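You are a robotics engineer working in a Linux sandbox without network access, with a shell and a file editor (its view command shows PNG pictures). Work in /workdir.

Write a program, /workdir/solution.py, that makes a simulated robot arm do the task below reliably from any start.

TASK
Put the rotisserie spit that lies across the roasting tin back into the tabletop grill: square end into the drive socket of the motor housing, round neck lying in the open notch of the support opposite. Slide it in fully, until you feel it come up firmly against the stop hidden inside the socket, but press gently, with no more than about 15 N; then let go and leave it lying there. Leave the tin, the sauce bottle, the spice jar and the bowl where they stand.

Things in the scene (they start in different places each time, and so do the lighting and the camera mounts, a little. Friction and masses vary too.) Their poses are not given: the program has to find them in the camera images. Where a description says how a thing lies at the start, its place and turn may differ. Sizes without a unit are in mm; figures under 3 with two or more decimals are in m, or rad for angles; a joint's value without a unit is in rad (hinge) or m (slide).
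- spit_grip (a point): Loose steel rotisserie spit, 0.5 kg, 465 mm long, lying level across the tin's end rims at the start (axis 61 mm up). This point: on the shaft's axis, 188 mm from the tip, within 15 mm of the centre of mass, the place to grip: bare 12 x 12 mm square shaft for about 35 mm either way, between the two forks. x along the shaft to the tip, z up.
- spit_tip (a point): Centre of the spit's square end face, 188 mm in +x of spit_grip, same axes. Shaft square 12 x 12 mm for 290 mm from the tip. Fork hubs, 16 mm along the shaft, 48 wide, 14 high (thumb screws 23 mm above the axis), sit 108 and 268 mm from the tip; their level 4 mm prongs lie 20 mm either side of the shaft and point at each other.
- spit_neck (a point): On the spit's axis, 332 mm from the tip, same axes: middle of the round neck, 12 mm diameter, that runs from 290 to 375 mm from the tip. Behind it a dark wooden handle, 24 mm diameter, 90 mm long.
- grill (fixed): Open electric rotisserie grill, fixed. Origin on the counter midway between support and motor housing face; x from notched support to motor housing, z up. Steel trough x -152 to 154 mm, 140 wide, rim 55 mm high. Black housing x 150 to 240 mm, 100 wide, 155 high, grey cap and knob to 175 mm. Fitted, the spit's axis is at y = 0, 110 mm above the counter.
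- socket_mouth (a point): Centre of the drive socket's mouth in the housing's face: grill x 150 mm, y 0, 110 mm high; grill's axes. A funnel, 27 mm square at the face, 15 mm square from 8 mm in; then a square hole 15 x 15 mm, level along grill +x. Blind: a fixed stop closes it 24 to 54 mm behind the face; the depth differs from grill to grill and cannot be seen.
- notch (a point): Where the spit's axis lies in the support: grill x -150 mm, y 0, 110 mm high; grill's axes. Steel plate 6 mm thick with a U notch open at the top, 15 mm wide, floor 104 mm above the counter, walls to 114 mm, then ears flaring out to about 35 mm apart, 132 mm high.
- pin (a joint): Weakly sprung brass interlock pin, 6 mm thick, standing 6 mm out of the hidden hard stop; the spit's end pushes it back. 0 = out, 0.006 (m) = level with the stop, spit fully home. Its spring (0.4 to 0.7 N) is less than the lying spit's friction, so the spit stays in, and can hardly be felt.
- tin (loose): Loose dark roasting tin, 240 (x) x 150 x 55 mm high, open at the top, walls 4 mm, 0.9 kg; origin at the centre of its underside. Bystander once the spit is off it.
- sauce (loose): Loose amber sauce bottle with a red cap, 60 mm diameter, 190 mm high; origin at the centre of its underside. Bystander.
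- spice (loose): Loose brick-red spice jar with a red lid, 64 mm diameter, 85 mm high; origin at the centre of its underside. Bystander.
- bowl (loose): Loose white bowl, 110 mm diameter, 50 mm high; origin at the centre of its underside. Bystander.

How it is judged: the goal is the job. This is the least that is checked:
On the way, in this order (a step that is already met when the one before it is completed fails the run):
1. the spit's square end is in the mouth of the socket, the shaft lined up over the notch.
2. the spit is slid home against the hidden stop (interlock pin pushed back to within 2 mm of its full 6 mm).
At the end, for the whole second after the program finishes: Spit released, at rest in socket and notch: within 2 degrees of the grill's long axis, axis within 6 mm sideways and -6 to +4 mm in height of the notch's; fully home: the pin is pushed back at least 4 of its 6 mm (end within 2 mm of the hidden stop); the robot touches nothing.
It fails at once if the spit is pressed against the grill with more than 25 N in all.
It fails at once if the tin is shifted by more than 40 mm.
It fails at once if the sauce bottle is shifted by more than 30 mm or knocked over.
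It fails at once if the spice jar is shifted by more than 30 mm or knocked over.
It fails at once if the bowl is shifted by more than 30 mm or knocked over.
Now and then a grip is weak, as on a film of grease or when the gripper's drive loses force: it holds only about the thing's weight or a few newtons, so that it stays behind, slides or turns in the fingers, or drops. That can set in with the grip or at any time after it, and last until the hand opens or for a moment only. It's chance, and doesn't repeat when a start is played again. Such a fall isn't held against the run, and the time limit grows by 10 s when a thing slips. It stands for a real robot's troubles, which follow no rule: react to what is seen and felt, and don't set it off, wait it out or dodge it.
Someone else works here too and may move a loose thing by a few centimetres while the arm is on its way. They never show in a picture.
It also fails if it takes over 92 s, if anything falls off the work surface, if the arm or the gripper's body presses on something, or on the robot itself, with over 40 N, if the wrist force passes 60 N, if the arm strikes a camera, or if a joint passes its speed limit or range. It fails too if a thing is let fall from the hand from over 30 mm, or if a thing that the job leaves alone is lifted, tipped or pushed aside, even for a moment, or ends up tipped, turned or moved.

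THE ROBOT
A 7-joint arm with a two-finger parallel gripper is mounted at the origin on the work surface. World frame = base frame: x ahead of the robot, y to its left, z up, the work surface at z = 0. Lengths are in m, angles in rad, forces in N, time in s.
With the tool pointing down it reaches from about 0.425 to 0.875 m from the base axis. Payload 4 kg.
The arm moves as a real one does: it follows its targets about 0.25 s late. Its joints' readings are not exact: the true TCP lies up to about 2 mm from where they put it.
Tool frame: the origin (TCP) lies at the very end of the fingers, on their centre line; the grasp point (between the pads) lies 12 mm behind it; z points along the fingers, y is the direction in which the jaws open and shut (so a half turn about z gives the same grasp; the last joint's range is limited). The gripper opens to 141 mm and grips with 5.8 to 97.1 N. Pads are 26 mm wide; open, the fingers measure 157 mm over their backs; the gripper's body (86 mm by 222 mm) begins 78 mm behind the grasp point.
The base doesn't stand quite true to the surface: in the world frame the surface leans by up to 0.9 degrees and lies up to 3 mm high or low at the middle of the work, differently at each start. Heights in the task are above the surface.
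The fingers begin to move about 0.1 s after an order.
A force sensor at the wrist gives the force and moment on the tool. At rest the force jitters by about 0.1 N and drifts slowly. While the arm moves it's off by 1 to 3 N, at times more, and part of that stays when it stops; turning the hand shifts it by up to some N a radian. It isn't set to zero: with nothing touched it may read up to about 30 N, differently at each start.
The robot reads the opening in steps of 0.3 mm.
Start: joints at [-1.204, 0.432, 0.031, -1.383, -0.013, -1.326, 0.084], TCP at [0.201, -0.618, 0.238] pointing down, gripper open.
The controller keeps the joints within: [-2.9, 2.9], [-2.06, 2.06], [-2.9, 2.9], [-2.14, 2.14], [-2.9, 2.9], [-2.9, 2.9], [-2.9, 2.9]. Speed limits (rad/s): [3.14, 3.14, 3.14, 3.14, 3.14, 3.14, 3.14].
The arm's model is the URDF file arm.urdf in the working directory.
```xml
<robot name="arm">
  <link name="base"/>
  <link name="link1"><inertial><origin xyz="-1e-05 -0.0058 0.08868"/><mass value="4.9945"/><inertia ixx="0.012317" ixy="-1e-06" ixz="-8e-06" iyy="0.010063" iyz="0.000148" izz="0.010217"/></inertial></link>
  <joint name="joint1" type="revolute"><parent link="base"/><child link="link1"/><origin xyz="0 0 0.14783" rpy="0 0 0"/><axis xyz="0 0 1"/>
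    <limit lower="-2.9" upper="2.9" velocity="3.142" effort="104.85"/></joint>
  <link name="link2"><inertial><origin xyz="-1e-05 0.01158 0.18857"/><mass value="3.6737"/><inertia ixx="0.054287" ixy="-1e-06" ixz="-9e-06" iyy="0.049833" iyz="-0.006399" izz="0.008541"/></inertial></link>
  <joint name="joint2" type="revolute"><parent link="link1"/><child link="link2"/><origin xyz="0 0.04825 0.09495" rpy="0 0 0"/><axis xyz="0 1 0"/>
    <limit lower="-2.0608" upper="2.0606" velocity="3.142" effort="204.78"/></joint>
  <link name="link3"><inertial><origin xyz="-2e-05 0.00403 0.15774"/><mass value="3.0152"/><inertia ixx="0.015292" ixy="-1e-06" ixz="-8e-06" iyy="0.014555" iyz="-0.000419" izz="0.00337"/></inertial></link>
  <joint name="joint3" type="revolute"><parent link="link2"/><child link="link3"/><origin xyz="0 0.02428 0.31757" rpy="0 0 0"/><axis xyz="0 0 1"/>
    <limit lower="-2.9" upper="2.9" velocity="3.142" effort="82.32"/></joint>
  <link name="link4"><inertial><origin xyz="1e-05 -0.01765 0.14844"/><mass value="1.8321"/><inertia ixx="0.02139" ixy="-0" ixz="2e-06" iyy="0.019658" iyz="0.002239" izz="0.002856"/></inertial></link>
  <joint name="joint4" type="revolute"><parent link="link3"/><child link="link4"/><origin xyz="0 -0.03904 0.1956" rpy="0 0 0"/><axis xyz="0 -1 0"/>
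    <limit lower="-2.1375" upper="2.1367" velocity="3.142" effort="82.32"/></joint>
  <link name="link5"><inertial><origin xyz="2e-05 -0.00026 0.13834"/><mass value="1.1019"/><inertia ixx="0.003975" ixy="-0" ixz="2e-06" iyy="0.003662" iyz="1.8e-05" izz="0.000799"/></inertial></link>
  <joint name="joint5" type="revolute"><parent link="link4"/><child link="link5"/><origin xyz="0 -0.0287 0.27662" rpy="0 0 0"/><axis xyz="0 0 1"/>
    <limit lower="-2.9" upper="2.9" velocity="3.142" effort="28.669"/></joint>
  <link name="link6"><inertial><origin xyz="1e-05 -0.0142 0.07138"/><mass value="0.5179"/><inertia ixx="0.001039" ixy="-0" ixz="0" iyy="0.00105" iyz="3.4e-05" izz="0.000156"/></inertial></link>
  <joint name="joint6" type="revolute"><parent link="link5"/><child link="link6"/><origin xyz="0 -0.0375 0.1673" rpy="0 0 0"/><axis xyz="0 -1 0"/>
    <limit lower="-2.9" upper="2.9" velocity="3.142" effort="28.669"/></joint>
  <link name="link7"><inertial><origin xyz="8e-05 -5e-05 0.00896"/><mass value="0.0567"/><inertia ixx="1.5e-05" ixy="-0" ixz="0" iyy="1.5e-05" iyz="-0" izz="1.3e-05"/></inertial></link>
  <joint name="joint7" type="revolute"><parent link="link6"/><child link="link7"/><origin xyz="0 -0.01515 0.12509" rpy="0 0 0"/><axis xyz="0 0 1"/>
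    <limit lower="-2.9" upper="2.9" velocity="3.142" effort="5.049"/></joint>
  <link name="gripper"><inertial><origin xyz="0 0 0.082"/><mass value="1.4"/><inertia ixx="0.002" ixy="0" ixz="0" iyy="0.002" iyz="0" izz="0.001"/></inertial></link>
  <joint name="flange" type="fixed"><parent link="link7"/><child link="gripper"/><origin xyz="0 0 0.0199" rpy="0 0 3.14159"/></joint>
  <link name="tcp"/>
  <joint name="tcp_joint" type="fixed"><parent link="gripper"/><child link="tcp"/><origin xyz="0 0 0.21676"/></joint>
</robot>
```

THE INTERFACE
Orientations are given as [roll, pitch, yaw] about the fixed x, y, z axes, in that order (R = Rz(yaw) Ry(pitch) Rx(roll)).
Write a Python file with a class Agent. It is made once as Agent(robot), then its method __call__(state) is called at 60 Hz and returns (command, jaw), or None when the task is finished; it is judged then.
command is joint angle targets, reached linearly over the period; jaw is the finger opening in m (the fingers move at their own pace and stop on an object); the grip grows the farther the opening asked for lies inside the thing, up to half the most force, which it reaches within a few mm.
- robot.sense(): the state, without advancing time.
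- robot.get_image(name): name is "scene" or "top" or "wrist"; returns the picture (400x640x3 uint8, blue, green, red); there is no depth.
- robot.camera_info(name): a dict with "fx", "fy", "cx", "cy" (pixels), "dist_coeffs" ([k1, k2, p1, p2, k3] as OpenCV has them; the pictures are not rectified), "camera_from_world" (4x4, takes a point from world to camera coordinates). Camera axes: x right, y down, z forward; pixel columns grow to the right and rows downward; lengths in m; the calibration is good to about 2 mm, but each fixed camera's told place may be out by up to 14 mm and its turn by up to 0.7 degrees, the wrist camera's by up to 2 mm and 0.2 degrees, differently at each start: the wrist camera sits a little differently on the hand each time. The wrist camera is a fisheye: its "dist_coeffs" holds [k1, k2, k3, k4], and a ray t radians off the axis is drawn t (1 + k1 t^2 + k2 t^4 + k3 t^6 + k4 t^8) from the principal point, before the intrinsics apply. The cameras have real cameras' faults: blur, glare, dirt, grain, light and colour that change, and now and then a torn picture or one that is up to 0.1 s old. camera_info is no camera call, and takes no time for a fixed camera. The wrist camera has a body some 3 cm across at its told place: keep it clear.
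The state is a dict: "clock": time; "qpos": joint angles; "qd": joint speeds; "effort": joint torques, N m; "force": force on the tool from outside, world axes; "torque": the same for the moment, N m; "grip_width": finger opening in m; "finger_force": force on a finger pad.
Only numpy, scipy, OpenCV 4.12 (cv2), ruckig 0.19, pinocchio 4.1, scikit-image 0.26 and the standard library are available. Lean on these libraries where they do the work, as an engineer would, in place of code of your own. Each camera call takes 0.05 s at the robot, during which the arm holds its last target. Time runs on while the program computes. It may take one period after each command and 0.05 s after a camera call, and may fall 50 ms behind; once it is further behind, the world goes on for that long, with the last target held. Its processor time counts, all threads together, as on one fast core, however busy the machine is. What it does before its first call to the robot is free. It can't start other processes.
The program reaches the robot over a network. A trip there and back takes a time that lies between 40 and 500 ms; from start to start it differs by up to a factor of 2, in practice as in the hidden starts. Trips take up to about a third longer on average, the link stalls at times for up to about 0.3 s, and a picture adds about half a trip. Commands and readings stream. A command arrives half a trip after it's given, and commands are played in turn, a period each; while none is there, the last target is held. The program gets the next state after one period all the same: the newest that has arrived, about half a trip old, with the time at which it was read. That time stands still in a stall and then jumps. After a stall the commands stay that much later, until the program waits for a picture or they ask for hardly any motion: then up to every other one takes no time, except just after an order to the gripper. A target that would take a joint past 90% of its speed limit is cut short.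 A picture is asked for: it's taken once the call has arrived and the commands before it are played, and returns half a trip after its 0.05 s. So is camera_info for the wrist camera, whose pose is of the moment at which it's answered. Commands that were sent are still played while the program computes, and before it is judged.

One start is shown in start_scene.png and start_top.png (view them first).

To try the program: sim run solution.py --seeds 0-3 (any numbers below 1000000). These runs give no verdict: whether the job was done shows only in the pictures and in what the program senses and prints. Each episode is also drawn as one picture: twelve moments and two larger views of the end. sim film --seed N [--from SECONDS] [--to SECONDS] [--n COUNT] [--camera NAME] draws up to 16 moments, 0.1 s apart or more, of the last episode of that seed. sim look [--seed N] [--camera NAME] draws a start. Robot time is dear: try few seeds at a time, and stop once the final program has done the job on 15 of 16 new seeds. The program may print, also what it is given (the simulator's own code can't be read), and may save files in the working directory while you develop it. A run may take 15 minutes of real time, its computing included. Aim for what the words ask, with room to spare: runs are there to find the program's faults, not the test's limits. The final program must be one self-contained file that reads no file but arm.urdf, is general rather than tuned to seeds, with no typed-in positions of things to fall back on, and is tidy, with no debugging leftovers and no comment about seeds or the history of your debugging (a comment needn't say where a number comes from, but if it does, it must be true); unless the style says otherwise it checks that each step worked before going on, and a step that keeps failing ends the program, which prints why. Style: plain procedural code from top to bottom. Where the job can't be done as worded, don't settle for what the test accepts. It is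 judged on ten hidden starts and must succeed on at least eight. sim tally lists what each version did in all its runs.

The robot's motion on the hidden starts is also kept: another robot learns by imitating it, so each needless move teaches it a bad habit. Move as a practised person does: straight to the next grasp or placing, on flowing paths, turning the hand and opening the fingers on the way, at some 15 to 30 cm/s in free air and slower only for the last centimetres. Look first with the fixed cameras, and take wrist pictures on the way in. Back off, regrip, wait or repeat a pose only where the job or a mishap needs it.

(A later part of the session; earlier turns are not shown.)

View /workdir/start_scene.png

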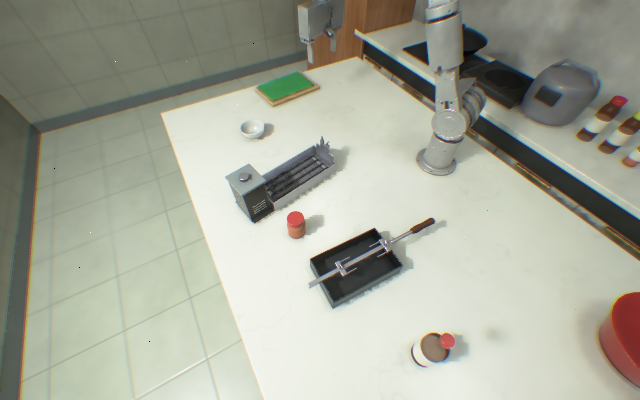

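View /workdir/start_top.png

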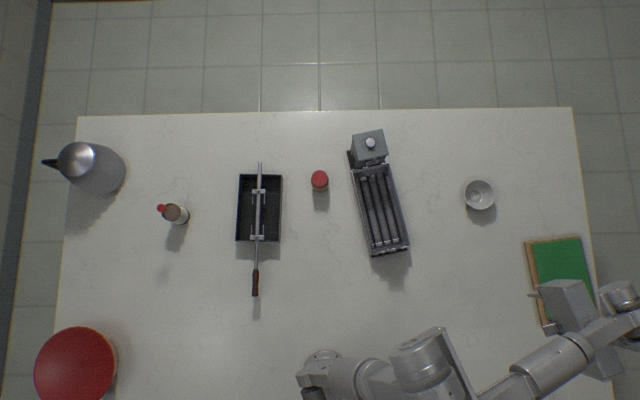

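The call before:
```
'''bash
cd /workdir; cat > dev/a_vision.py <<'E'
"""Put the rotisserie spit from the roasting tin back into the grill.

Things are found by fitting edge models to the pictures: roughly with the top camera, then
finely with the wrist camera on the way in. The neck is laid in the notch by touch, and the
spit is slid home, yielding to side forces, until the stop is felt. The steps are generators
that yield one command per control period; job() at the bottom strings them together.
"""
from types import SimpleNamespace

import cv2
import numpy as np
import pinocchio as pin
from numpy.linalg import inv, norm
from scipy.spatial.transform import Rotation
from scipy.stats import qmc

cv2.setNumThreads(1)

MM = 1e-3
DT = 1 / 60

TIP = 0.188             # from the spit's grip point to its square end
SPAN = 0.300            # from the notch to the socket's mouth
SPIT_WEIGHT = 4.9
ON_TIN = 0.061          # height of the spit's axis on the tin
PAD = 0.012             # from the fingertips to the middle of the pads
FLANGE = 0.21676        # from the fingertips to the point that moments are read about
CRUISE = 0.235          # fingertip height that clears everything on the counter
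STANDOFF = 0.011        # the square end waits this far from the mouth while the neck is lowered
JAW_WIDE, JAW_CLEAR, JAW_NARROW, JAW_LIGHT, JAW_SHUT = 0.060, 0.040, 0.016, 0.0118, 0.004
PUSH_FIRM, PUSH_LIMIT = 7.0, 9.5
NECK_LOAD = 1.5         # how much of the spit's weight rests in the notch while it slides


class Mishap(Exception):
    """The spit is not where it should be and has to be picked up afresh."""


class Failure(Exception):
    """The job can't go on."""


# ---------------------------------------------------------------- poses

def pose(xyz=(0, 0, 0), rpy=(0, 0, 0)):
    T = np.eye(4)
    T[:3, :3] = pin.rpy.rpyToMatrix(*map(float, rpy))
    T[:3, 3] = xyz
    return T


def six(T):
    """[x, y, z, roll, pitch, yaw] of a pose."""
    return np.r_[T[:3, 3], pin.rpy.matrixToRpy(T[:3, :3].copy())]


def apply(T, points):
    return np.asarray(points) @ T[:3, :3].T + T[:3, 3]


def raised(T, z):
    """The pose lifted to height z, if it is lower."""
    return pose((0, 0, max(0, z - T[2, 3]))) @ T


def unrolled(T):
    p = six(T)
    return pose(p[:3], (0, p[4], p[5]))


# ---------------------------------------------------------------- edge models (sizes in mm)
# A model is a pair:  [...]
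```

View /workdir/m.png

```text
0 0.59 0.90 0.58 [ 0.5761  0.1942 -0.1831] [ 0.5551 -0.245   0.1318]
1 0.69 0.94 0.41 [ 0.495  -0.2169  0.1781] [ 0.5372  0.2369 -0.0774]
2 0.72 0.92 0.41 [ 0.5312  0.1914 -0.1339] [ 0.5568 -0.2654 -0.1589]
3 0.72 0.84 0.40 [ 0.5381 -0.2335  0.0426] [ 0.5046  0.2595 -0.1705]
4 0.67 0.87 0.40 [ 0.5345  0.2704 -0.1291] [ 0.4945 -0.2607 -0.1309]
5 0.71 0.90 0.47 [ 0.5153 -0.248  -0.0608] [ 0.5591  0.224  -0.29  ]
6 0.86 0.91 0.37 [ 0.5401  0.2377 -0.0179] [ 0.5415 -0.2292  0.0521]
7 0.78 0.92 0.38 [ 0.5172 -0.2359 -0.184 ] [0.5552 0.1906 0.1394]
8 0.74 0.89 0.42 [0.5392 0.2479 0.1039] [ 0.5199 -0.2741 -0.3164]
9 0.62 0.82 0.44 [ 0.5347 -0.186   0.1274] [0.5367 0.2263 0.131 ]
10 0.72 0.91 0.54 [ 0.553   0.1584 -0.1988] [ 0.4825 -0.2947  0.1401]
11 0.52 0.82 0.41 [ 0.5012  0.2235 -0.1553] [ 0.5312 -0.2709 -0.0759]
12 0.72 0.93 0.42 [ 0.5635 -0.2778 -0.1258] [ 0.4979  0.2723 -0.2822]
13 0.67 0.87 0.44 [ 0.539  -0.2655 -0.0583] [ 0.58    0.1917 -0.1867]
14 0.76 0.87 0.46 [ 0.5171 -0.2432  0.1616] [0.5554 0.1696 0.2057]
15 0.76 0.88 0.48 [ 0.514   0.2193 -0.134 ] [ 0.5357 -0.1805  0.1762]
16 0.72 0.95 0.46 [ 0.5269 -0.3022 -0.1232] [0.5184 0.2734 0.3113]
17 0.67 0.88 0.49 [ 0.539   0.23   -0.0737] [ 0.5159 -0.2195  0.0449]
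18 0.88 0.87 0.49 [ 0.5749 -0.2355 -0.1321] [ 0.5628  0.1882 -0.1876]
19 0.79 0.85 0.58 [ 0.5369 -0.1624 -0.1589] [ 0.5317  0.2182 -0.1931]
20 0.79 0.90 0.44 [ 0.5442 -0.2112  0.0151] [0.5102 0.2321 0.1512]
21 0.77 0.88 0.42 [ 0.5814  0.1989 -0.1723] [ 0.5583 -0.2178 -0.0814]
22 0.71 0.92 0.41 [ 0.559  -0.1746  0.0855] [0.5277 0.2276 0.1246]
23 0.80 0.90 0.39 [ 0.5095  0.2331 -0.1422] [ 0.5048 -0.2857 -0.1702]
24 0.66 0.80 0.56 [ 0.5288 -0.2624  0.0286] [ 0.5091  0.2603 -0.1758]
25 0.73 0.90 0.48 [ 0.5141  0.2365 -0.0074] [ 0.5284 -0.2606  0.2572]
26 0.85 0.91 0.45 [0.5606 0.1676 0.0923] [ 0.5555 -0.2282  0.0818]
27 0.84 0.92 0.43 [ 0.5664 -0.2695 -0.068 ] [ 0.5598  0.2476 -0.1892]
28 0.77 0.91 0.56 [ 0.5653  0.2307 -0.19  ] [ 0.4658 -0.2135  0.3801]
29 0.70 0.89 0.47 [ 0.4941  0.2043 -0.0491] [ 0.4928 -0.2719 -0.1324]
30 0.72 0.91 0.46 [0.5293 0.1884 0.0761] [ 0.5389 -0.252  -0.1688]
31 0.72 0.92 0.44 [ 0.5458 -0.2311 -0.0681] [ 0.5295  0.1689 -0.1326]
32 0.59 0.81 0.46 [ 0.5586 -0.2181 -0.0299] [ 0.5056  0.2142 -0.0573]
33 0.73 0.97 0.58 [ 0.5893 -0.2328 -0.1064] [0.5327 0.2313 0.0928]
34 0.70 0.86 0.44 [ 0.5417  0.1954 -0.0634] [ 0.4858 -0.2109 -0.0529]
35 0.84 0.95 0.48 [ 0.5276 -0.3028  0.2192] [0.5103 0.2317 0.1739]
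36 0.86 0.92 0.46 [ 0.561   0.1901 -0.0404] [ 0.5511 -0.1873  0.1325]
37 0.52 0.86 0.55 [ 0.5394 -0.2901  0.1202] [ 0.5151  0.2374 -0.1308]
38 0.72 0.83 0.49 [0.5368 0.1938 0.0481] [ 0.5635 -0.2053 -0.0173]
39 0.64 0.89 0.49 [ 0.5594 -0.1787 -0.0992] [ 0.5527  0.2177 -0.2991]
hover [0.2871 0.2007 2.06   0.0001 0.0002 1.7219 0.9688] 0.9687380589906632
[ 0.001   0.0037  0.012   0.     -0.     -0.0087] 0.8428269233255006
[ 0.001   0.0039  0.012   0.     -0.0029 -0.0086] 0.6400951894514322
grill [0.0949 0.0312 0.0776 0.0942 0.8806] 0.8805229769693182 0.16069796681404114
hover [0.0155 0.1735 1.6745 0.0006 0.0004 1.5773 0.9268] 0.9267779744951129
[ 0.0001  0.0017  0.012  -0.     -0.      0.0043] 0.783612352106464
[-0.0002  0.0013  0.0102  0.      0.0051  0.0042] 0.7174620924977739
grill [ 1.2603 26.0634  2.0934  3.9384  0.7858] 0.6421383101497452 0.146194189786911
hover [0.203  0.3643 1.6697 0.0005 0.0001 0.3415 0.977 ] 0.9768599671612003
[ 0.0006  0.0008  0.012   0.     -0.      0.0064] 0.8972801899169714
[ 0.002   0.0008  0.0113  0.0001 -0.0021  0.0064] 0.6923299170177692
grill [0.0944 0.0492 0.2147 0.2117 0.8476] 0.8475316301623829 0.1296653151512146
```

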